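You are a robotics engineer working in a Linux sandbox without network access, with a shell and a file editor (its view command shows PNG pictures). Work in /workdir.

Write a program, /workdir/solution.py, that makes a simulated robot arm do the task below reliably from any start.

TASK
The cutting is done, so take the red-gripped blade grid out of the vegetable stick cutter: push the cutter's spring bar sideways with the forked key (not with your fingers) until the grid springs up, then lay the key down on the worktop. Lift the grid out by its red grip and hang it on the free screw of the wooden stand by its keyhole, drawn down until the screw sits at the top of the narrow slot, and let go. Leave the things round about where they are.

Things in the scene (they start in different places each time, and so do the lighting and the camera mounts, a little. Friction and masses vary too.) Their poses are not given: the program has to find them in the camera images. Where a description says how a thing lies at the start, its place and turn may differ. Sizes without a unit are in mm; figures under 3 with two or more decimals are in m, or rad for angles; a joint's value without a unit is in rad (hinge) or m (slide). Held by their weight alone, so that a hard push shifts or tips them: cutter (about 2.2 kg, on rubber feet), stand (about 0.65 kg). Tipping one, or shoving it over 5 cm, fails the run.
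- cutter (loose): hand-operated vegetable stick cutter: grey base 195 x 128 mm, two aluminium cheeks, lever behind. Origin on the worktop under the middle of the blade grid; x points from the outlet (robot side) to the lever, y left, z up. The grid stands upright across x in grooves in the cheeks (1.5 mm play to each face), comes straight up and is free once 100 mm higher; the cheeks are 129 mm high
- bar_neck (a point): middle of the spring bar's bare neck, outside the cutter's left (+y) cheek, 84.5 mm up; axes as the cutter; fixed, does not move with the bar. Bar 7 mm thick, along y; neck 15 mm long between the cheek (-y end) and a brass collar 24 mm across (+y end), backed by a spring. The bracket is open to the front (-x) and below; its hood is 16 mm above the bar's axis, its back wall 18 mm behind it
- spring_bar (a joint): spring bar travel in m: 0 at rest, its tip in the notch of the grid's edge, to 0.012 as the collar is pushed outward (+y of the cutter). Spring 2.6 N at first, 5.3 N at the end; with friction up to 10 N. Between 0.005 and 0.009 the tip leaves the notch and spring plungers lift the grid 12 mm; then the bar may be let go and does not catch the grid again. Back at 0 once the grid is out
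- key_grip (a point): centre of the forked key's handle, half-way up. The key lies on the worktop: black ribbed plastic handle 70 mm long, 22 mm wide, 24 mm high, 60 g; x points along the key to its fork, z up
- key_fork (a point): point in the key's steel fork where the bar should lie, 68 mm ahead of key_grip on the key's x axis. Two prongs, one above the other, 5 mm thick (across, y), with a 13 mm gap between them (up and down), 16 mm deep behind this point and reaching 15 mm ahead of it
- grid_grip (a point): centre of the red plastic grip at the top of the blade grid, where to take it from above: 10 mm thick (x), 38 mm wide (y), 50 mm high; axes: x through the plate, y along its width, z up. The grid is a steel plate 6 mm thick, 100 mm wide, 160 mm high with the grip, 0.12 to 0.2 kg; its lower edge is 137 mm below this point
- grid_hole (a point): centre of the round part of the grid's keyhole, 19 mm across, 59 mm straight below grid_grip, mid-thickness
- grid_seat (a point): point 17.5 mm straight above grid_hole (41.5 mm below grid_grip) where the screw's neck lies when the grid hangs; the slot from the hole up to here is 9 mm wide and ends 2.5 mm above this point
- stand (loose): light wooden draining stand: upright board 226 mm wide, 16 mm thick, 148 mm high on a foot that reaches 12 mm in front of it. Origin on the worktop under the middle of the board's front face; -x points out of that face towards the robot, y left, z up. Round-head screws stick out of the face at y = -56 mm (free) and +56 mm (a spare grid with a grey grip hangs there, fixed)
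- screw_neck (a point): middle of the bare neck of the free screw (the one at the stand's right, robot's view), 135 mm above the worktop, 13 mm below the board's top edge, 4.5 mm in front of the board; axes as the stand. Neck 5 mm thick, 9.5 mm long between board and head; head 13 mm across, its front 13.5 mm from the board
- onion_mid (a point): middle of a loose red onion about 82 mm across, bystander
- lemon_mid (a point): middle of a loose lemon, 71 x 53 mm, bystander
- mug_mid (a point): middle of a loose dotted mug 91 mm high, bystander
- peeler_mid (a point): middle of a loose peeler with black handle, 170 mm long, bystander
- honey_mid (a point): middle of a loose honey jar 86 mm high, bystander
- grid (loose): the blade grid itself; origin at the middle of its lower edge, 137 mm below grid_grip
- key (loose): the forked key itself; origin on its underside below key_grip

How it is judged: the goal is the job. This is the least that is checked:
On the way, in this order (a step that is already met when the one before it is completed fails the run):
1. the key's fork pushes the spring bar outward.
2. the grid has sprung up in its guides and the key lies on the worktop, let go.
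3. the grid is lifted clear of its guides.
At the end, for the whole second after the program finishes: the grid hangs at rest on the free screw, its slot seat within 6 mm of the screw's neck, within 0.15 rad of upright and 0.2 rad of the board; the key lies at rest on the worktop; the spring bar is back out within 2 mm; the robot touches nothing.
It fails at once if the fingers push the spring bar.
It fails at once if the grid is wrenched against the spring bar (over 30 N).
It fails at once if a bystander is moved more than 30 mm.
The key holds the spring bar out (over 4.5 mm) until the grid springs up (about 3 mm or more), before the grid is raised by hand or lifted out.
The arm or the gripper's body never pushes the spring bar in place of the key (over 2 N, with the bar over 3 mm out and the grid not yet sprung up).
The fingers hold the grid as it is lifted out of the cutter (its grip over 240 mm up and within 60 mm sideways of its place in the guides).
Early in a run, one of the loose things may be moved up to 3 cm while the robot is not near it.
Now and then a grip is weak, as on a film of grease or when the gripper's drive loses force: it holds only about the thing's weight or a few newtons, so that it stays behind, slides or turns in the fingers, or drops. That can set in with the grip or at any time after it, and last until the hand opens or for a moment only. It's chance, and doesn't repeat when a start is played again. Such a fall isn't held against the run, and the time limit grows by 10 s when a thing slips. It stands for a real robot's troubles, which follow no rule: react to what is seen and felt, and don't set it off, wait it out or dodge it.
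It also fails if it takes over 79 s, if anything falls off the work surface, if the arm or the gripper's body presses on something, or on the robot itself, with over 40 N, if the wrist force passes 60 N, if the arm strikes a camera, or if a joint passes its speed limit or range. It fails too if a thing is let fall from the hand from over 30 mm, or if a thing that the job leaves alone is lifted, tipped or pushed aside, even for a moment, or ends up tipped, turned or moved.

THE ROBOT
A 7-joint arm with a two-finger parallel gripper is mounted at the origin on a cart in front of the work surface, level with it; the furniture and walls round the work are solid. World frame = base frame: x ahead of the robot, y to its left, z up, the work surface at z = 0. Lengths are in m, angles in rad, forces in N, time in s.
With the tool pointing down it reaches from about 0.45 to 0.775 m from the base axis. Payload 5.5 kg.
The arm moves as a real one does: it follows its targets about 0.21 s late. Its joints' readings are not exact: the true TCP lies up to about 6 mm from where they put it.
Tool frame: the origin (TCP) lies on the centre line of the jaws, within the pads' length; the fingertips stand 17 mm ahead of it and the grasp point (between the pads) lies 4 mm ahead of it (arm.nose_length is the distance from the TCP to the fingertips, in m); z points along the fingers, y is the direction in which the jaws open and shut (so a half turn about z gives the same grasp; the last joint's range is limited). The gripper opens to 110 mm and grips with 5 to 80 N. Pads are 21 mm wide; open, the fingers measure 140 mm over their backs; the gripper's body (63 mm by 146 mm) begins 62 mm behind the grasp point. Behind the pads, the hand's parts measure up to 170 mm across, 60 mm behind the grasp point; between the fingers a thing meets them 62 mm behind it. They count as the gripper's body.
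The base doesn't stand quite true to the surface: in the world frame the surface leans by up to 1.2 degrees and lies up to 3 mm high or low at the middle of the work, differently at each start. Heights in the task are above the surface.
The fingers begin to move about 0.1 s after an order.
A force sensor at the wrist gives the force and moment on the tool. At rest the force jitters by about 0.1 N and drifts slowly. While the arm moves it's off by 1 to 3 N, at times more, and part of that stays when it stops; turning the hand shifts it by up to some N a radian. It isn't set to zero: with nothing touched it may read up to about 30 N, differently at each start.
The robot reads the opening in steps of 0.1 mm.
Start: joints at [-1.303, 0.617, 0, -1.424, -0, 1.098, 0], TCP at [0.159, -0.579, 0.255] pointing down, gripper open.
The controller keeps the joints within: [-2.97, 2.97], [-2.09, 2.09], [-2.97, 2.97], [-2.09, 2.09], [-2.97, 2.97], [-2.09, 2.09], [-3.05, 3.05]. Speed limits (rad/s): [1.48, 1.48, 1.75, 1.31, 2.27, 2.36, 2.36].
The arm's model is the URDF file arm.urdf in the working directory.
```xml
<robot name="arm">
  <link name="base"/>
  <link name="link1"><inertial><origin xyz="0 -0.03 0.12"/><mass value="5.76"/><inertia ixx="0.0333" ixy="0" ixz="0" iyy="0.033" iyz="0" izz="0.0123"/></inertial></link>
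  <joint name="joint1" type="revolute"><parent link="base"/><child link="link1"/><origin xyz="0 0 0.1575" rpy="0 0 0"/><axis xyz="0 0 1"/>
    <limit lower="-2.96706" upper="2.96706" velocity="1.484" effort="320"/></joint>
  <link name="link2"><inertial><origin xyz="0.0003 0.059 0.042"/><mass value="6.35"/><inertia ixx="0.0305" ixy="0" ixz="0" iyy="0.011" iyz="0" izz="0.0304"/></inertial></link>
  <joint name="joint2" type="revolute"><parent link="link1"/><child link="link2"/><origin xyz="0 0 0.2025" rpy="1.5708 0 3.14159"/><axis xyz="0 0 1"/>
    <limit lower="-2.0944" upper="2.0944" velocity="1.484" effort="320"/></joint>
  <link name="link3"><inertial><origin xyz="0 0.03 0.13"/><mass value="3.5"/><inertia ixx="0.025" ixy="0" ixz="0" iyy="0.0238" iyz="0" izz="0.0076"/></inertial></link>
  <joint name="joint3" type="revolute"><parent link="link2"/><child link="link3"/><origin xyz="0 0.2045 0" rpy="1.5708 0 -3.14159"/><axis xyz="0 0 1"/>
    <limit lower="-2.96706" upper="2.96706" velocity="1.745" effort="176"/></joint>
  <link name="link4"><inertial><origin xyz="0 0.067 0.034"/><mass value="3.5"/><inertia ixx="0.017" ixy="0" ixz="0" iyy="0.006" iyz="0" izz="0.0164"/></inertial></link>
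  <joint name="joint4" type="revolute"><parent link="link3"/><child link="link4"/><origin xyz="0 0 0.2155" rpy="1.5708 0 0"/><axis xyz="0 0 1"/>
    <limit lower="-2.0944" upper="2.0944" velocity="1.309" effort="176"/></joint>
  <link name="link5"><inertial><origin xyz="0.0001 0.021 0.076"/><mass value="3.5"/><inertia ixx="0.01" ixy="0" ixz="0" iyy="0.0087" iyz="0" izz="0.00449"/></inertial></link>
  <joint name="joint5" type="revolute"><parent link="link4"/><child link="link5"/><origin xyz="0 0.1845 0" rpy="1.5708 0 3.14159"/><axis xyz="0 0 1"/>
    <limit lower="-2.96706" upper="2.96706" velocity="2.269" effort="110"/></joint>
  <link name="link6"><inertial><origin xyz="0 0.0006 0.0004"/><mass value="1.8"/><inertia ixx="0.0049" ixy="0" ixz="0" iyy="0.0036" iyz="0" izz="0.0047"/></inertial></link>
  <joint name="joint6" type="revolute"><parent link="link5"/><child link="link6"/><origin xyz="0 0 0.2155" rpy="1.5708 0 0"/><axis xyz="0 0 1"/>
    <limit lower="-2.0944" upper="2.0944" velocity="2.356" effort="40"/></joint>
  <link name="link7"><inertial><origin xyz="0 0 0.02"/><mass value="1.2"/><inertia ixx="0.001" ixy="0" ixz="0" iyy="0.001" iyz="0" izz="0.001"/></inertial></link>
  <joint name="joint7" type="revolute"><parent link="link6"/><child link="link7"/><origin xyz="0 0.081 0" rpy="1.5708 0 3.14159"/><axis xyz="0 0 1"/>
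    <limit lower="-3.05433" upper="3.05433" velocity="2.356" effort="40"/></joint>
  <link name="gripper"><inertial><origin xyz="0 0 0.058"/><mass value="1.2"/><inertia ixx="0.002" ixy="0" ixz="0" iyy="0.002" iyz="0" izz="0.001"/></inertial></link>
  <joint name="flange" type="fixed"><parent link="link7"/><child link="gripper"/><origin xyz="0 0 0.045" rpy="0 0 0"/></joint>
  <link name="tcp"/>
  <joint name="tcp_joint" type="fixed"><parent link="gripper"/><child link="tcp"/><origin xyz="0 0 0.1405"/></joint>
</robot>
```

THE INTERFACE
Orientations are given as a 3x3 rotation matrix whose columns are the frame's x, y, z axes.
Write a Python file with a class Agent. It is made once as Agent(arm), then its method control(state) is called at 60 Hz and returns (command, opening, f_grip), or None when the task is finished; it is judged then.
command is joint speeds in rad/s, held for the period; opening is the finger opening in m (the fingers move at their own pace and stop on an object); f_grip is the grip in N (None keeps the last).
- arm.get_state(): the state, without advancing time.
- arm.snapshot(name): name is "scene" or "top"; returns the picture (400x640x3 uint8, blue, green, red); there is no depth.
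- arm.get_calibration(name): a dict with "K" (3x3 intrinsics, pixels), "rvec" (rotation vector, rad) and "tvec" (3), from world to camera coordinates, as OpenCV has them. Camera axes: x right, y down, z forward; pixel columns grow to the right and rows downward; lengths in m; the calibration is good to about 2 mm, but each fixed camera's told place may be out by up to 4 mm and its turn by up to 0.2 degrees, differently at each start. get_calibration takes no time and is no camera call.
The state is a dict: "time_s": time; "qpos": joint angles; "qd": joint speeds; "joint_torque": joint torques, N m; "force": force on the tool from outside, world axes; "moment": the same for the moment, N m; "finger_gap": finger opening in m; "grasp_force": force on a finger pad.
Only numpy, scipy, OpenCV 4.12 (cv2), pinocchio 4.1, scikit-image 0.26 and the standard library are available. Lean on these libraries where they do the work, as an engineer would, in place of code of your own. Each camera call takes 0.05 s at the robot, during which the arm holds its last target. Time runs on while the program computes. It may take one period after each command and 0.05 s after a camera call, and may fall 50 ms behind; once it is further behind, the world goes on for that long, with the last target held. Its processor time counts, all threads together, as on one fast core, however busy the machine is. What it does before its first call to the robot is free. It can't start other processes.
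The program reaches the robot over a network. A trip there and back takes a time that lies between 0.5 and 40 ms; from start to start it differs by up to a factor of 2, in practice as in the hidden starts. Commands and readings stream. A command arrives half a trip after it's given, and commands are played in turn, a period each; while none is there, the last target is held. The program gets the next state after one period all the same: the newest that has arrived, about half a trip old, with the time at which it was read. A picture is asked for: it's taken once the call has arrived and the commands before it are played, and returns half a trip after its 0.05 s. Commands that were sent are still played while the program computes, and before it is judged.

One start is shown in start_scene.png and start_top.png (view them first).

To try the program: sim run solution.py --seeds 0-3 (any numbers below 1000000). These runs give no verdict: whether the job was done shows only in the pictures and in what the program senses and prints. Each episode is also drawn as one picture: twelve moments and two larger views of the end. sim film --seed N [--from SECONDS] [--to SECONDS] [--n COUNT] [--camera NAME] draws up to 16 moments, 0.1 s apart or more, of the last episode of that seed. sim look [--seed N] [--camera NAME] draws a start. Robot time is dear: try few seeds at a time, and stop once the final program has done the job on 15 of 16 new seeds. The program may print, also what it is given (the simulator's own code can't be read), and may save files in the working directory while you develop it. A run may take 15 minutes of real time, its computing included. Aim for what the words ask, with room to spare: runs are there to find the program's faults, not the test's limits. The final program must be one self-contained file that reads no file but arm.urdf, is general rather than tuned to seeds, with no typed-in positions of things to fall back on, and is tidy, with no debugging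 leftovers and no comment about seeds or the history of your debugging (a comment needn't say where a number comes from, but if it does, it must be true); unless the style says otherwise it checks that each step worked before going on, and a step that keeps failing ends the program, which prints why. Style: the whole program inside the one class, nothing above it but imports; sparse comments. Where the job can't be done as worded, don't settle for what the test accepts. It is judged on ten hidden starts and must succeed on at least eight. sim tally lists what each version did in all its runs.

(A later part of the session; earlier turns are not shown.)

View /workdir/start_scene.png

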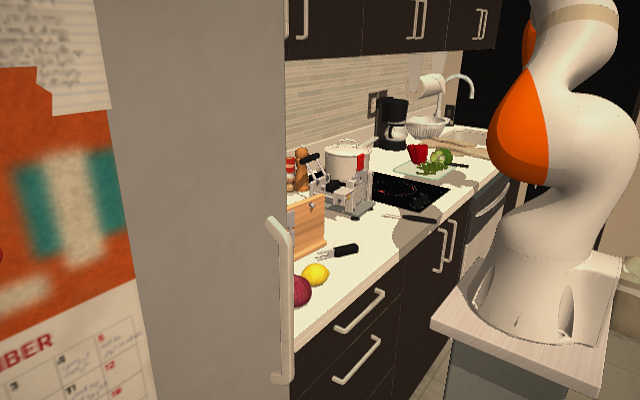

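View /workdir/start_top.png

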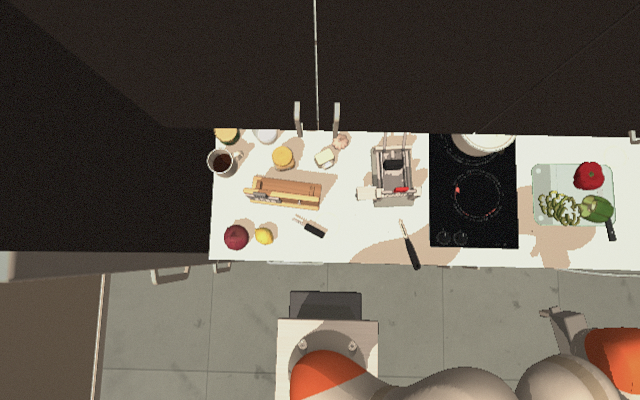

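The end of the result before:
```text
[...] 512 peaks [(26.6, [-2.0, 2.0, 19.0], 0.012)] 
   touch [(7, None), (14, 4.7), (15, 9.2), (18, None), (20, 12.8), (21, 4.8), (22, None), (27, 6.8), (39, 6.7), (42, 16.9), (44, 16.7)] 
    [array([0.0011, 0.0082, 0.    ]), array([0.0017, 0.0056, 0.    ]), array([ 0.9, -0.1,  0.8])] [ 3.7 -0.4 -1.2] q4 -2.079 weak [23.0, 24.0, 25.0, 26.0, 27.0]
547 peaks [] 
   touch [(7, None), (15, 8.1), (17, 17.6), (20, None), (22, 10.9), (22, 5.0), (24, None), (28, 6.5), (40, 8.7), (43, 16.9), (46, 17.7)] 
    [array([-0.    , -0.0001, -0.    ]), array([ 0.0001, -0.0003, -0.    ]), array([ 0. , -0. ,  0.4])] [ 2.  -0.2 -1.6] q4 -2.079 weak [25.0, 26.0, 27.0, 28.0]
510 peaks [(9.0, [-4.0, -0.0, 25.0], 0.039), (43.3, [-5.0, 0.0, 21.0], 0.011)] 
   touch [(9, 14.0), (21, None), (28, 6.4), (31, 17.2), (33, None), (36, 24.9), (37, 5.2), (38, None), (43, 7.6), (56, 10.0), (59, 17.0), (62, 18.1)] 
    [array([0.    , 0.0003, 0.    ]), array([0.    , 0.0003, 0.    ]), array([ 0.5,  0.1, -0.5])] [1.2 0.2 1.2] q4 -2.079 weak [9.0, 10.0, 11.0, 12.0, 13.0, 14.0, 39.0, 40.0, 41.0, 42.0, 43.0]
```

```bash
cd /workdir && cat -n solution.py | sed -n 1,480p; cat reg.py; cat per.py
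```

```bash
cd /workdir && cat -n solution.py | sed -n 480,940p
```

```text
     1	from collections import deque
     2	from contextlib import suppress
     3	from functools import cache
     4	from itertools import product
     5	from types import SimpleNamespace
     6	
     7	import cv2
     8	import numpy as np
     9	import pinocchio as pin
    10	from scipy import ndimage, optimize, spatial, special
    11	from skimage import measure, segmentation, util
    12	
    13	
    14	class Agent:
    15	    """Frees the blade grid with the key and hangs it on the stand.
    16	
    17	    A thing's pose is (x, y, yaw) on the worktop. The hand's pose is (x, y, z, yaw, pitch) of its
    18	    working point; at zero yaw the jaws open along y, and pitch leans the wrist forward.
    19	    """
    20	
    21	    class Failed(Exception):
    22	        pass
    23	
    24	    DT = 1 / 60
    25	    LEAD = 0.11
    26	    SPEED_LIMITS = np.array([1.48, 1.48, 1.75, 1.31, 2.27, 2.36, 2.36])
    27	    JOINTS = [0, 1, 3, 4, 5, 6]
    28	    SHOULDER = np.array([0, 0, 0.36])
    29	    DOWN = np.diag([-1.0, 1, -1])
    30	    WRIST = 0.2665
    31	    MIN_REACH = 0.416
    32	    MAX_REACH = 0.54  # Further out, the wrist would meet the wall cupboards.
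    33	    TRAVEL_Z = 0.245
    34	    WORKTOP = (0.33, 0.72, -0.36, 0.40)
    35	
    36	    KEY_TIP = 0.083
    37	    BAR_Z = 0.0845
    38	    ON_HOOD = 0.117
    39	    CHEEK_Y = 0.067
    40	    # The red grip as the cameras see it: its height when locked, its size, the drop to the keyhole.
    41	    GRIP_Z = 0.168
    42	    GRIP_OUTLINE = (0.008, 0.035, 0.048)
    43	    HOLE_DROP = 0.0565
    44	    SCREW_Y, SCREW_Z = -0.056, 0.135
    45	    RING = np.array([(np.cos(a), np.sin(a)) for a in np.arange(12) * np.pi / 6])
    46	    # Blocks standing on the worktop: x from, x to, y from, y to, height.
    47	    STAND = np.array([[-12, 72, -113, 113, 18], [0, 60, -113, 113, 148],
    48	                      [-14, 0, -63, -49, 142], [-14, 0, 5, 107, 203]]) / 1000
    49	    CUTTER = np.array([[-42, 160, -66, 66, 30], [-15, 150, -68, 68, 145],
    50	                       [-19, 22, 60, 127, 105], [-6, 30, -20, 20, 205]]) / 1000
    51	
    52	    def __init__(self, arm):
    53	        cv2.setNumThreads(1)
    54	        self.arm = arm
    55	        self.model = pin.buildModelFromUrdf("arm.urdf")
    56	        self.data = self.model.createData()
    57	        self.tcp = self.model.getFrameId("tcp")
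    58	        self.cameras = {name: arm.get_calibration(name) for name in ("top", "scene")}
    59	        self.state = arm.get_state()
    60	        self.q = np.array(self.state["qpos"])
    61	        start = self.fk(self.q)
    62	        self.pose = np.r_[start.translation, np.arctan2(-start.rotation[0, 1], start.rotation[1, 1]), 0]
    63	        self.tip = np.zeros(3)
    64	        self.opening, self.squeeze = 0.11, 20.0
    65	        self.forces = deque(maxlen=8)
    66	        self.cutter = self.cutter_view = self.stand = self.key = self.clutter = None
    67	        self.doubted = self.droop = self.hung = None
    68	        self.offset, self.scene_shift = np.zeros(3), np.zeros(2)
    69	        self.script = self.job()
    70	
    71	    def control(self, state):
    72	        self.state = state
    73	        self.forces.append(np.array(state["force"]))
    74	        try:
    75	            next(self.script)
    76	        except StopIteration:
    77	            return None
    78	        except self.Failed as why:
    79	            self.report(f"giving up: {why}")
    80	            return None
    81	        speed = (self.ik(self.tool_frame(self.pose)) - self.q) / self.DT
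    82	        speed /= max(1, np.max(np.abs(speed) / (0.9 * self.SPEED_LIMITS)))
    83	        self.q = self.q + speed * self.DT
    84	        return speed, self.opening, self.squeeze
    85	
    86	    def report(self, text):
    87	        print(f"{self.state['time_s']:.1f} s: {text}")
    88	
    89	    # The job
    90	
    91	    def job(self):
    92	        top = self.picture("top")
    93	        self.cutter, self.cutter_view = self.find_cutter(top, self.GRIP_Z), top
    94	        self.stand = self.find_stand(top)
    95	        self.key = self.find_key(top)
    96	        self.clutter = self.find_clutter(top)
    97	        grip = self.at(self.cutter, 0, 0, self.GRIP_Z)
    98	        seen = self.find_grip(self.picture("scene"), grip, self.cutter[2])
    99	        self.scene_shift = self.project("scene", seen) - self.project("scene", grip)
   100	        yield from self.attempt(self.unlock, 3)
   101	        self.stand = self.find_stand(self.picture("top", 2))
   102	        self.sight_screw()
   103	        yield from self.attempt(self.lift_grid, 5)
   104	        yield from self.attempt(self.hang_grid, 3)
   105	        yield from self.leave_grid()
   106	        self.report("the grid hangs on the screw")
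   107	
   108	    def attempt(self, step, tries):
   109	        for _ in range(tries):
   110	            try:
   111	                return (yield from step())
   112	            except self.Failed as why:
   113	                self.report(f"{step.__name__}: {why}")
   114	        raise self.Failed(f"{step.__name__} failed {tries} times")
   115	
   116	    def unlock(self):
   117	        yield from self.attempt(self.take_key, 4)
   118	        self.droop = 0.004  # An allowance, until the hood tells how low the fork hangs.
   119	        try:
   120	            yield from self.attempt(self.approach_cutter, 2)
   121	            yield from self.insert_fork()
   122	            yield from self.push_bar()
   123	        except self.Failed as why:
   124	            self.report(f"using the key: {why}")
   125	        yield from self.lay_key()
   126	        top = self.picture("top")
   127	        yield from self.stand_aside(min(self.pose[1], self.key[1]))
   128	        laid, self.key = self.key, self.find_key(self.picture("top"))
   129	        # The key lies where the jaws' middle was, which ties the top camera to the arm better than the cheek does.
   130	        along, sideways, _ = self.within(self.key, np.r_[laid[:2], 0])
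   131	        if abs(along) < 0.025 and abs(sideways) < 0.014 and abs(self.key[2] - self.cutter[2]) < 0.5:
   132	            left = self.axes(self.key[2])[1]
   133	            self.offset += (sideways - self.offset @ left) * left
   134	        grip = self.find_grip(self.picture("scene"), self.at(self.cutter, 0, 0, self.GRIP_Z + 0.006), self.cutter[2])
   135	        if grip[2] < self.GRIP_Z + 0.005:
   136	            raise self.Failed("the grid has not sprung up")
   137	        with suppress(self.Failed):
   138	            self.cutter = self.find_cutter(top, grip[2])
   139	        self.scene_shift += self.project("scene", grip) - self.project("scene", grip + self.offset)
   140	
   141	    def take_key(self):
   142	        try:
   143	            views = yield from self.view_key()
   144	            if self.plan_grasp(self.key).room < 0.009:
   145	                yield from self.slide_key(views)
   146	                views = yield from self.view_key()
   147	            plan = self.plan_grasp(self.key)
   148	            if plan.room < 0.005:
   149	                raise self.Failed("there is no room for the hand at the key")
   150	            self.opening, self.squeeze = plan.opening, 20.0
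   151	            yield from self.come_down(plan.pose, views)
   152	            yield from self.touch([0, 0, -1], 0.005, speed=0.005, force=2, back=0.003)
   153	            yield from self.jaws(0.016, 0.08)
   154	            self.opening, self.squeeze = 0.0, 70.0
   155	            yield from self.wait(0.3)
   156	            yield from self.square_key()
   157	            self.check_hold(0.022)
   158	            self.set_tip(self.at(self.key, self.KEY_TIP, self.within(self.key, self.pose[:3])[1], 0.012))
   159	            yield from self.move(self.at_height(self.pose, 0.035))
   160	            self.check_hold(0.022, firm=True)
   161	        except self.Failed:
   162	            yield from self.let_go(0.044 if 0.003 < self.state["finger_gap"] else 0)
   163	            raise
   164	
   165	    def square_key(self):
   166	        """A key wedged askew holds the jaws apart and takes less force; easing and tightening seats it."""
   167	        for _ in range(3):
   168	            if self.state["finger_gap"] < 0.0219 and self.state["grasp_force"] > 0.985 * self.squeeze:
   169	                return
   170	            for self.squeeze in 5.0, self.squeeze:
   171	                yield from self.wait(0.25)
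   172	
   173	    def view_key(self):
   174	        yield from self.stand_aside(self.key[1])
   175	        top, scene = self.picture("top"), self.picture("scene")
   176	        self.stand = self.find_stand(top)
   177	        self.key = self.find_key(top)
   178	        return top, scene
   179	
   180	    def come_down(self, pose, views):
   181	        yield from self.move(self.at_height(pose, self.TRAVEL_Z - 0.01), self.at_height(pose, 0.175))
   182	        self.check_unmoved(*views)
   183	        yield from self.move(self.at_height(pose, 0.11), guard=8)
   184	        self.check_unmoved(*views)
   185	        yield from self.move(pose, accel=0.8, guard=6)
   186	
   187	    def slide_key(self, views):
   188	        """Presses the shut fingertips on a key that is hemmed in and draws it into the open."""
   189	        press, way = self.plan_slide()
   190	        self.opening = 0.0
   191	        yield from self.come_down(press, views)
   192	        yield from self.wait(0.15)
   193	        rest = self.force()
   194	        if (yield from self.touch([0, 0, -1], 0.022, speed=0.005, force=2, back=0, rest=rest)) is None:
   195	            raise self.Failed("the fingertips did not feel the key")
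   196	        for u in np.linspace(-0.15, 1, int((0.5 + np.linalg.norm(way) / 0.016) / self.DT)):
   197	            self.pose[2] += 0.00007 * ((self.force(2) - rest)[2] - 9) * self.DT
   198	            self.pose[:2] = press[:2] + max(u, 0) * way
   199	            yield
   200	        yield from self.move(self.shifted([0, 0, 0.01]), guard=np.inf)
   201	        self.key[:2] += way
   202	
   203	    def plan_slide(self):
   204	        def room(pose):
   205	            return self.room(self.hand_points(self.tool_frame(self.at_height(pose, 0.040)), 0))
   206	
   207	        yaws = self.stand[2], self.cutter[2], self.key[2] / 2, self.key[2]
   208	        presses = [(np.r_[self.at(self.key, along, aside, 0.053), yaw, 0], 0.07 * abs(along) + 0.3 * abs(aside))
   209	                   for along, aside, yaw in product((0, -0.018, 0.018, 0.06), (0, -0.006, 0.006, 0.012), yaws)
   210	                   if along < 0.035 or aside < 0.01]
   211	        press = max(presses, key=lambda option: min(room(option[0]), 0.014) - option[1])[0]
   212	        if room(press) < 0.002:
   213	            raise self.Failed("the hand cannot get at the key")
   214	
   215	        def merit(way):
   216	            stages = [(press + np.r_[step, 0, 0, 0], self.key_points(self.key + np.r_[step, 0]))
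   217	                      for step in (way / 2, way)]
   218	            passage = min(min(room(pose), self.room(key)) for pose, key in stages)
   219	            grasp = self.plan_grasp(self.key + np.r_[way, 0], alongs=(0,), asides=(0, 0.02))
   220	            return grasp.merit + 3 * min(passage, 0.012) - self.crowding(stages[-1][1]) - 0.05 * np.linalg.norm(way)
   221	
   222	        return press, max((length * heading for length in (0.025, 0.045, 0.07) for heading in self.RING), key=merit)
   223	
   224	    def plan_grasp(self, key, alongs=(0, -0.01, 0.01), asides=(0, 0.012, 0.023, 0.033, -0.023)):
   225	        """Where room is short the hand comes down off-centre, and a finger sweeps the key to the middle."""
   226	        entry = np.linalg.norm(self.at(self.cutter, -0.010 - self.KEY_TIP, self.CHEEK_Y, 0))
   227	        plans = []
   228	        for along, aside, pitch in product(alongs, asides, (0, 0.05, 0.1, 0.15, -0.1)):
   229	            # At the cutter, the hand must clear the red grip and the wrist must be within reach.
   230	            if along + 0.11 * pitch > 0.017:
   231	                continue
   232	            cramped = max(0, self.MIN_REACH - entry - along - self.WRIST * pitch)
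   233	            pose, opening = np.r_[self.at(key, along, aside, 0.029), key[2], pitch], 0.044 + 2 * abs(aside)
   234	            hand = self.hand_points(self.tool_frame(pose), opening)
   235	            room, strain = self.room(hand), self.strain(pose)
   236	            pose[2] += 0.012 - hand[:, 2].min()
   237	            # Swept behind its centre of mass, the key swings round.
   238	            sweep = abs(aside) * (0.03 + 8 * (0.01 - along))
   239	            cost = (sweep + 0.04 * abs(along) + 0.005 * abs(pitch) + 0.3 * self.crowding(hand, 0)
   240	                    + strain * (0.05 + strain) + cramped * (0.1 + 10 * cramped))
   241	            plans.append(SimpleNamespace(pose=pose, opening=opening, room=room, merit=min(room, 0.016) - cost))
   242	        plan = max(plans, key=lambda plan: plan.merit)
   243	        # A higher hold lets the hand's body pass over a stand that is close to the bracket.
   244	        under_hand = self.at(self.cutter, *self.lattice((-0.15, -0.03), (0.1, 0.165), (0.1, 0.1)).T)
   245	        if self.room(under_hand, cutter=False) < 0.01:
   246	            plan.pose[2] += 0.003
   247	        return plan
   248	
   249	    def approach_cutter(self):
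   250	        self.check_hold(0.022)
   251	        lifted = self.at_height(self.pose, 0.175)
   252	        x, y, _ = self.fk(self.q).translation
   253	        hand = max(x, self.MIN_REACH), max(y, self.cutter[1] + 0.19), self.cutter[2]
   254	        yield from self.move(lifted, np.r_[self.at(hand, self.KEY_TIP, 0, lifted[2]), hand[2], lifted[4]])
   255	        self.cutter_view = self.picture("top")
   256	        self.cutter = self.find_cutter(self.cutter_view, self.GRIP_Z)
   257	        yield from self.move(np.r_[self.at(self.cutter, -0.040, 0.088, 0.170), self.cutter[2], lifted[4]], guard=8)
   258	        self.check_cutter(self.picture("top"))
   259	
   260	    def insert_fork(self):
   261	        """Feels the hood's top, the cheek and the back wall; the cheek also ties the top camera to the arm."""
   262	        self.check_hold(0.022, firm=True)
   263	        cutter = self.cutter
   264	        ahead, left, up = self.axes(cutter[2])
   265	
   266	        def fork(x, y, z, turn=0):
   267	            return np.r_[self.at(cutter, x, y, z), cutter[2] + turn, self.pose[4]]
   268	
   269	        def room(pose):
   270	            return min(self.room(self.hand_points(self.tool_frame(pose), 0.022), cutter=False), 0.018)
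   271	
   272	        over = max((fork(0.005, 0.092, self.ON_HOOD + 0.008, turn) for turn in (0, 0.12, 0.24)), key=room)
   273	        free = self.force(3)
   274	        yield from self.move(self.at_height(over, self.pose[2]), over, blend=0.5, accel=0.6, guard=12)
< truncated lines 275-280 >
...oop = max(0, hood[2] - self.ON_HOOD - 0.003)
   281	        yield from self.move(fork(0.005, self.CHEEK_Y + 0.020, hood[2] + 0.004))
   282	        cheek = yield from self.touch(-left, 0.031)
   283	        if cheek is None:
   284	            raise self.Failed("the fork did not feel the cheek")
   285	        y = self.within(cutter, cheek)[1] + 0.005
   286	        z = hood[2] - self.ON_HOOD + self.BAR_Z
   287	        sideways = y - 0.0075 - self.CHEEK_Y
   288	        # The camera's offset also shifted the grasp along the key.
   289	        x = -sideways * np.sin(self.key[2] - cutter[2])
   290	        yield from self.move(fork(x - 0.034, y, self.pose[2]), fork(x - 0.034, y, z), blend=0.15)
   291	        if (yield from self.touch(ahead, 0.040, speed=0.025, force=3)) is not None:
   292	            raise self.Failed("the fork is blocked short of the bar")
   293	        if (yield from self.touch(ahead, 0.028, force=2.5, back=0.003)) is None:
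   294	            raise self.Failed("the fork did not feel the back wall")
   295	        self.offset = sideways * left
   296	
   297	    def push_bar(self):
   298	        left = self.axes(self.cutter[2])[1]
   299	        yield from self.wait(0.1)
   300	        neck, rest = self.pose.copy(), self.force(5)
   301	        collar = yield from self.touch(left, 0.009, force=1.5, back=0, rest=rest)
   302	        if collar is None:
   303	            yield from self.move(neck, guard=np.inf)
   304	            raise self.Failed("the fork did not feel the collar")
   305	        yield from self.touch(left, 0.0122, force=13, back=0, rest=rest)
   306	        yield from self.wait(0.3)
   307	        travel, load = (self.here() - collar) @ left, (rest - self.force()) @ left
   308	        yield from self.move(neck, accel=0.4, guard=np.inf)
   309	        if travel < 0.009 or load < 2:
   310	            raise self.Failed("the bar did not give way like a spring")
   311	
   312	    def lay_key(self):
   313	        x, y, z = self.within(self.cutter, self.pose[:3])
   314	        clear = np.r_[self.at(self.cutter, min(x, max(x - 0.052, -0.042)), y, z), self.pose[3:]]
   315	        if self.state["finger_gap"] > 0.003:
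   316	            down = self.plan_key_spot()
   317	            # A light grip gives way, should the key meet the worktop early.
   318	            self.squeeze = 10.0
   319	            yield from self.move(clear, self.at_height(down, z), down, blend=0.25, accel=0.9, guard=np.inf)
   320	            yield from self.touch([0, 0, -1], 0.015 + self.droop, speed=0.005, force=3, back=0.0002)
   321	            self.key = np.r_[self.shifted([-self.KEY_TIP, 0, 0])[:2], self.pose[3]]
   322	        yield from self.let_go(0.045)
   323	
   324	    def plan_key_spot(self):
   325	        """The hand pose that lays the key down in front of the cutter's bracket with the most room."""
   326	        plans = []
   327	        for x, y, turn in product(np.arange(-0.16, -0.07, 0.01), np.arange(0.06, 0.13, 0.02), (0, 0.4, 0.8)):
   328	            key = np.r_[self.at(self.cutter, x, y, 0)[:2], self.cutter[2] + turn]
   329	            pose = np.r_[self.at(key, self.KEY_TIP, 0, 0.019 + self.droop), key[2], self.pose[4]]
   330	            points = np.vstack([self.key_points(key), self.hand_points(self.tool_frame(pose), 0.045)])
   331	            cost = (0.2 * self.strain(pose) + 0.5 * self.crowding(points)
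   332	                    + 0.05 * np.hypot(x + 0.12, y - 0.1) + 0.005 * turn)
   333	            plans.append((min(self.room(points), 0.018) - cost, pose))
   334	        return max(plans, key=lambda plan: plan[0])[1]
   335	
   336	    def lift_grid(self):
   337	        front = self.at(self.stand + self.offset, -0.025, self.SCREW_Y, 0)
   338	        # Held by its edges, the grid lets the wrist lean back, away from the wall cupboards.
   339	        pitch = -np.clip((np.linalg.norm(front) - self.MIN_REACH + 0.008) / self.WRIST, 0.07, 0.25)
   340	        cutter = self.cutter + self.offset
   341	        sprung, clear = self.GRIP_Z + 0.012, self.GRIP_Z + 0.120
   342	        # A grid that slipped late has come to rest higher up, on the bar's tip.
   343	        seen = self.find_grip(self.picture("scene"), self.at(cutter, 0, 0, sprung + 0.02), cutter[2])[2]
   344	        # The bar presses the grid to the right, so its play lies to the left.
   345	        grip = self.at(cutter, 0, 0.001, seen if seen > sprung + 0.012 else sprung)
   346	        grasp = np.r_[grip + [0, 0, 0.005], cutter[2], pitch]
   347	        self.opening, self.squeeze = 0.085, 5.0
   348	        try:
   349	            yield from self.move(self.at_height(grasp, self.pose[2]), grasp)
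   350	            yield from self.wait(0.15)
   351	            rest = self.force()
   352	            yield from self.jaws(0.046, 0.08)
   353	            self.opening = 0.034
   354	            yield from self.draw_up(0, 0.5, rest)
   355	            self.opening, self.squeeze = 0.0, 35.0
   356	            yield from self.draw_up(0, 0.3, rest)
   357	            self.check_hold(0.038, firm=True)
   358	            self.set_tip(self.pose[:3] - [0, 0, 0.005])
   359	            level = self.grip_level()
   360	            # The hold is checked before the bar can snap back under the grid.
   361	            yield from self.draw_up(0.022, 0.7, rest)
   362	            self.check_hold(0.038, firm=True)
   363	            if level - self.grip_level() > 0.004:
   364	                raise self.Failed("the grid slides in the fingers")
   365	            yield from self.draw_up(clear - self.pose[2], 1.5, rest)
   366	            sag = level - self.grip_level()
   367	            if sag > 0.004:
   368	                yield from self.draw_up(min(sag, 0.025), 0.4, rest)
   369	            self.check_hold(0.038)
   370	        except self.Failed:
   371	            self.squeeze = 5.0
   372	            if self.state["finger_gap"] > 0.03 and self.pose[2] > grasp[2] + 0.001:
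   373	                yield from self.touch([0, 0, -1], self.pose[2] - grasp[2], speed=0.01, force=5)
   374	            yield from self.let_go(0.062)
   375	            yield from self.move(self.at_height(self.pose, clear + 0.01), guard=np.inf)
   376	            raise
   377	        self.squeeze = 60.0
   378	
   379	    def sight_screw(self):
   380	        """Anchors the scene camera on the screw; if that is hidden, it stays anchored as it was."""
   381	        try:
   382	            self.scene_shift = self.find_screw(self.picture("scene"), self.stand + self.offset)
   383	        except self.Failed as why:
   384	            self.report(why)
   385	
   386	    def held_grip_error(self):
   387	        here = self.here()
   388	        return self.find_grip(self.picture("scene"), here, self.pose[3], held=True) - here
   389	
   390	    def grip_level(self):
   391	        """The grip's height in the hand; NaN where a finger hides it."""
   392	        with suppress(self.Failed):
   393	            return self.held_grip_error()[2]
   394	        return np.nan
   395	
   396	    def hang_grid(self):
   397	        stand = self.stand + self.offset
   398	        self.check_hold(0.038)
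   399	        beside_screw = self.at(stand, -0.036, self.SCREW_Y - 0.015, self.SCREW_Z + self.HOLE_DROP)
   400	        front = np.r_[beside_screw, stand[2], self.pose[4]]
   401	        x, y, z = self.within(stand, self.pose[:3])
   402	        back = np.r_[self.at(stand, min(x, -0.036), y, z), self.pose[3:]]
   403	        yield from self.move(back, self.at_height(front, z), front, accel=0.9)
   404	        try:
   405	            facing = yield from self.face_screw(stand)
   406	            yield from self.thread_keyhole(stand, facing)
   407	            yield from self.draw_down()
   408	        except self.Failed:
   409	            hooked = yield from self.touch(-self.axes(stand[2])[0], 0.022, speed=0.014, force=1.0)
   410	            if hooked is not None:
   411	                yield from self.touch([0, 0, -1], 0.020, speed=0.008, force=2.4, back=0.0003)
   412	                if self.is_seated():
   413	                    return
   414	                yield from self.move(self.shifted([0, 0, 0.003]), self.shifted([-0.022, 0, 0.003]), accel=0.1)
   415	            aside = np.r_[self.at(stand, -0.036, self.SCREW_Y - 0.05, z), front[3:]]
   416	            yield from self.move(self.at_height(self.pose, z), aside)
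   417	            self.sight_screw()
   418	            raise
   419	
   420	    def face_screw(self, stand):
   421	        """Touches the screw's head with the plate for depth; the scene camera then gives the other two axes.
   422	
   423	        Returns the hand pose at which the keyhole is just about to pass over the head.
   424	        """
   425	        axes = self.axes(stand[2])
   426	        start = self.shifted([0.010, 0, 0] - axes @ self.held_grip_error())
   427	        for last in False, True:
   428	            yield from self.move(start)
   429	            yield from self.touch(axes[0], 0.017, speed=0.010, force=0.8, back=0.0003)
   430	            self.check_hold(0.038)
   431	            scene = self.picture("scene")
   432	            grip = self.find_grip(scene, self.here(), stand[2], held=True)
   433	            hole = self.find_keyhole(scene, grip - [0, 0, self.HOLE_DROP], stand[2])
   434	            swing = (hole - grip) @ axes[0] / self.HOLE_DROP
   435	            if last or -0.10 < swing < 0.045:
   436	                break
   437	            start[4] += swing
   438	        miss = axes @ (hole - self.at(stand, -0.0165, self.SCREW_Y, self.SCREW_Z))
   439	        sight = axes @ self.sight_line(hole)
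   440	        along_sight = sight * miss[0] / sight[0]
   441	        self.hung = self.at(stand, -0.005, self.SCREW_Y, self.SCREW_Z + self.HOLE_DROP - 0.0175) + along_sight @ axes
   442	        return self.shifted(along_sight - miss)
   443	
   444	    def thread_keyhole(self, stand, facing):
   445	        axes = self.axes(stand[2])
   446	        level = self.grip_level()
   447	        for y, z in (0, 0), (3.5, 1.5), (-3.5, -1.5), (0, -4), (0, 4):
   448	            self.check_hold(0.038)
   449	            sag = level - self.grip_level()
   450	            start = facing + np.r_[np.array([-3, y, z]) @ axes / 1000, 0, 0]
   451	            start[2] += sag if sag > 0.001 else 0
   452	            yield from self.move(self.shifted([axes[0] @ (start - self.pose)[:3], 0, 0]), start, accel=0.8)
   453	            stop = yield from self.touch(axes[0], 0.019, speed=0.010, force=1.0, back=0.0004)
   454	            if stop is None or (stop - facing[:3]) @ axes[0] > 0.008:
   455	                return
   456	        raise self.Failed("the screw does not enter the keyhole")
   457	
   458	    def draw_down(self):
   459	        entered = self.pose.copy()
   460	        for start in [self.shifted([x, y, 0]) for x, y in ((0, 0), (0.002, 0), (0.002, 0.003), (0.002, -0.003))]:
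   461	            yield from self.move(start)
   462	            stop = yield from self.touch([0, 0, -1], 0.024, speed=0.008, force=2.4, back=0.0003)
   463	            self.check_hold(0.038)
   464	            if (stop is not None and entered[2] - stop[2] > 0.0125) or self.is_seated():
   465	                return
   466	            yield from self.move(start, accel=0.3)
   467	        yield from self.move(entered)
   468	        raise self.Failed("the screw does not seat in the slot")
   469	
   470	    def is_seated(self):
   471	        return self.hung is not None and -0.004 < self.pose[2] + self.held_grip_error()[2] - self.hung[2] < 0.005
   472	
   473	    def leave_grid(self):
   474	        yield from self.let_go(0.062)
   475	        yield from self.move(self.at_height(self.pose, self.TRAVEL_Z))
   476	        try:
   477	            miss = self.find_grip(self.picture("scene"), self.hung, self.stand[2]) - self.hung
   478	        except self.Failed:
   479	            raise self.Failed("the grid was seated and let go, but the camera cannot confirm that it hangs") from None
   480	        if abs(miss[2]) > 0.006 or np.linalg.norm(miss) > 0.015:
from rp import *
import glob,v_prev,off
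D=[];K=[];O=[]
for f in sorted(glob.glob('data/s*')):
    i=int(f[6:-4]);r=[]
    for A in Agent,v_prev.Agent:
        a=A(off.Arm(i));top=a.picture('top');sc=a.picture('scene')
        try:
            a.cutter=a.find_cutter(top,.168);a.stand=a.find_stand(top);g=a.at(a.cutter,0,0,.168);r.append(np.r_[a.cutter,a.find_key(top),a.find_grip(sc,g,a.cutter[2])])
            if A is Agent: O.append(np.hstack([zoom(np.dstack([a.redness(im)*255]*3),a.project(n,g),[],16,3) for n,im in(('top',top),('scene',sc))]))
        except a.Failed: pass
    if len(r)==2 and (np.abs(r[0]-r[1])>[.001,.001,.012,.001,.001,.02,.002,.002,.002]).any(): print(i,(r[0]-r[1])*1e3)
O+=[O[0]*0]*(-len(O)%8);cv2.imwrite('pics/i.png',np.vstack([np.hstack(O[i:i+8]) for i in range(0,len(O),8)]))
n=0;prev=""
for f in sorted(glob.glob('logs/s*')):
    s=int(f[6:-4])
    if s==0: continue
    R=read(s);a=Agent(Arm(R[0][1]));im={};tops=[]
    for r in R:
        if r[0]=='I':
            im[r[2]]=r[3].astype('f4');a.state['qpos']=r[4]
            if r[2]=='top':tops.append((r[1],im['top']))
        if r[0]!='E':continue
        k=r[2][0];n+=1
        try:
            if k=='find_stand':a.stand=r[2][1]
            if k=='find_key':
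                d=a.find_key(im['top'])-r[2][1];a.key=r[2][1]
                if np.abs(d[:2]).max()>.001:print(s,r[1],k,d)
            if k=='find_cutter':
                late=prev=='grip' and r[1]>0;d=(a.find_cutter(tops[-2][1],.179) if late else a.find_cutter(im['top'],.168))-r[2][1];a.cutter=r[2][1]
                if np.abs(d[:2]).max()>.001:print(s,r[1],k,d)
            if k=='grip':
                _,d,g,ar,sh=r[2];a.scene_shift=sh;held=np.linalg.norm(a.fk(a.state['qpos']).translation-g)<.02
                e=(a.find_grip(im['scene'],g,ar[0],held)-g)*1e3-d;D.append(e)
                if np.abs(e).max()>2:print(s,r[1],k,e)
        except a.Failed as e: print(s,r[1],k,e)
        prev=k
print(np.mean(D,0),np.std(D,0),len(D))
import re,os,glob
for s,k in re.findall(r'seed (\d+):.*?KEY (\d+)',open('o.txt').read(),re.S):
    if os.path.exists(f'data/{k}.pkl'): os.rename(f'data/{k}.pkl',f'data/s{s}.pkl')
from off import *
for i in sorted(int(f[6:-4]) for f in glob.glob('data/s*')):
    a=Agent(Arm(i));top=a.picture('top');sc=a.picture('scene')
    try:
        a.cutter=a.find_cutter(top,.168);a.stand=a.find_stand(top);a.key=a.find_key(top)
        g0=a.at(a.cutter,0,0,.168);g=a.find_grip(sc,g0,a.cutter[2]);a.scene_shift=a.project('scene',g)-a.project('scene',g0)
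        g2=a.find_grip(sc,g0+[0,0,.02],a.cutter[2])
        print(i,a.cutter.round(3),a.stand.round(3),a.key.round(3),((g-g0)*1e3).round()[::2],round((g2-g0)[2]*1e3),end=' ');print((a.find_screw(sc,a.stand)-a.scene_shift).round(1))
    except a.Failed as e: print(i,'FAIL',e)
```

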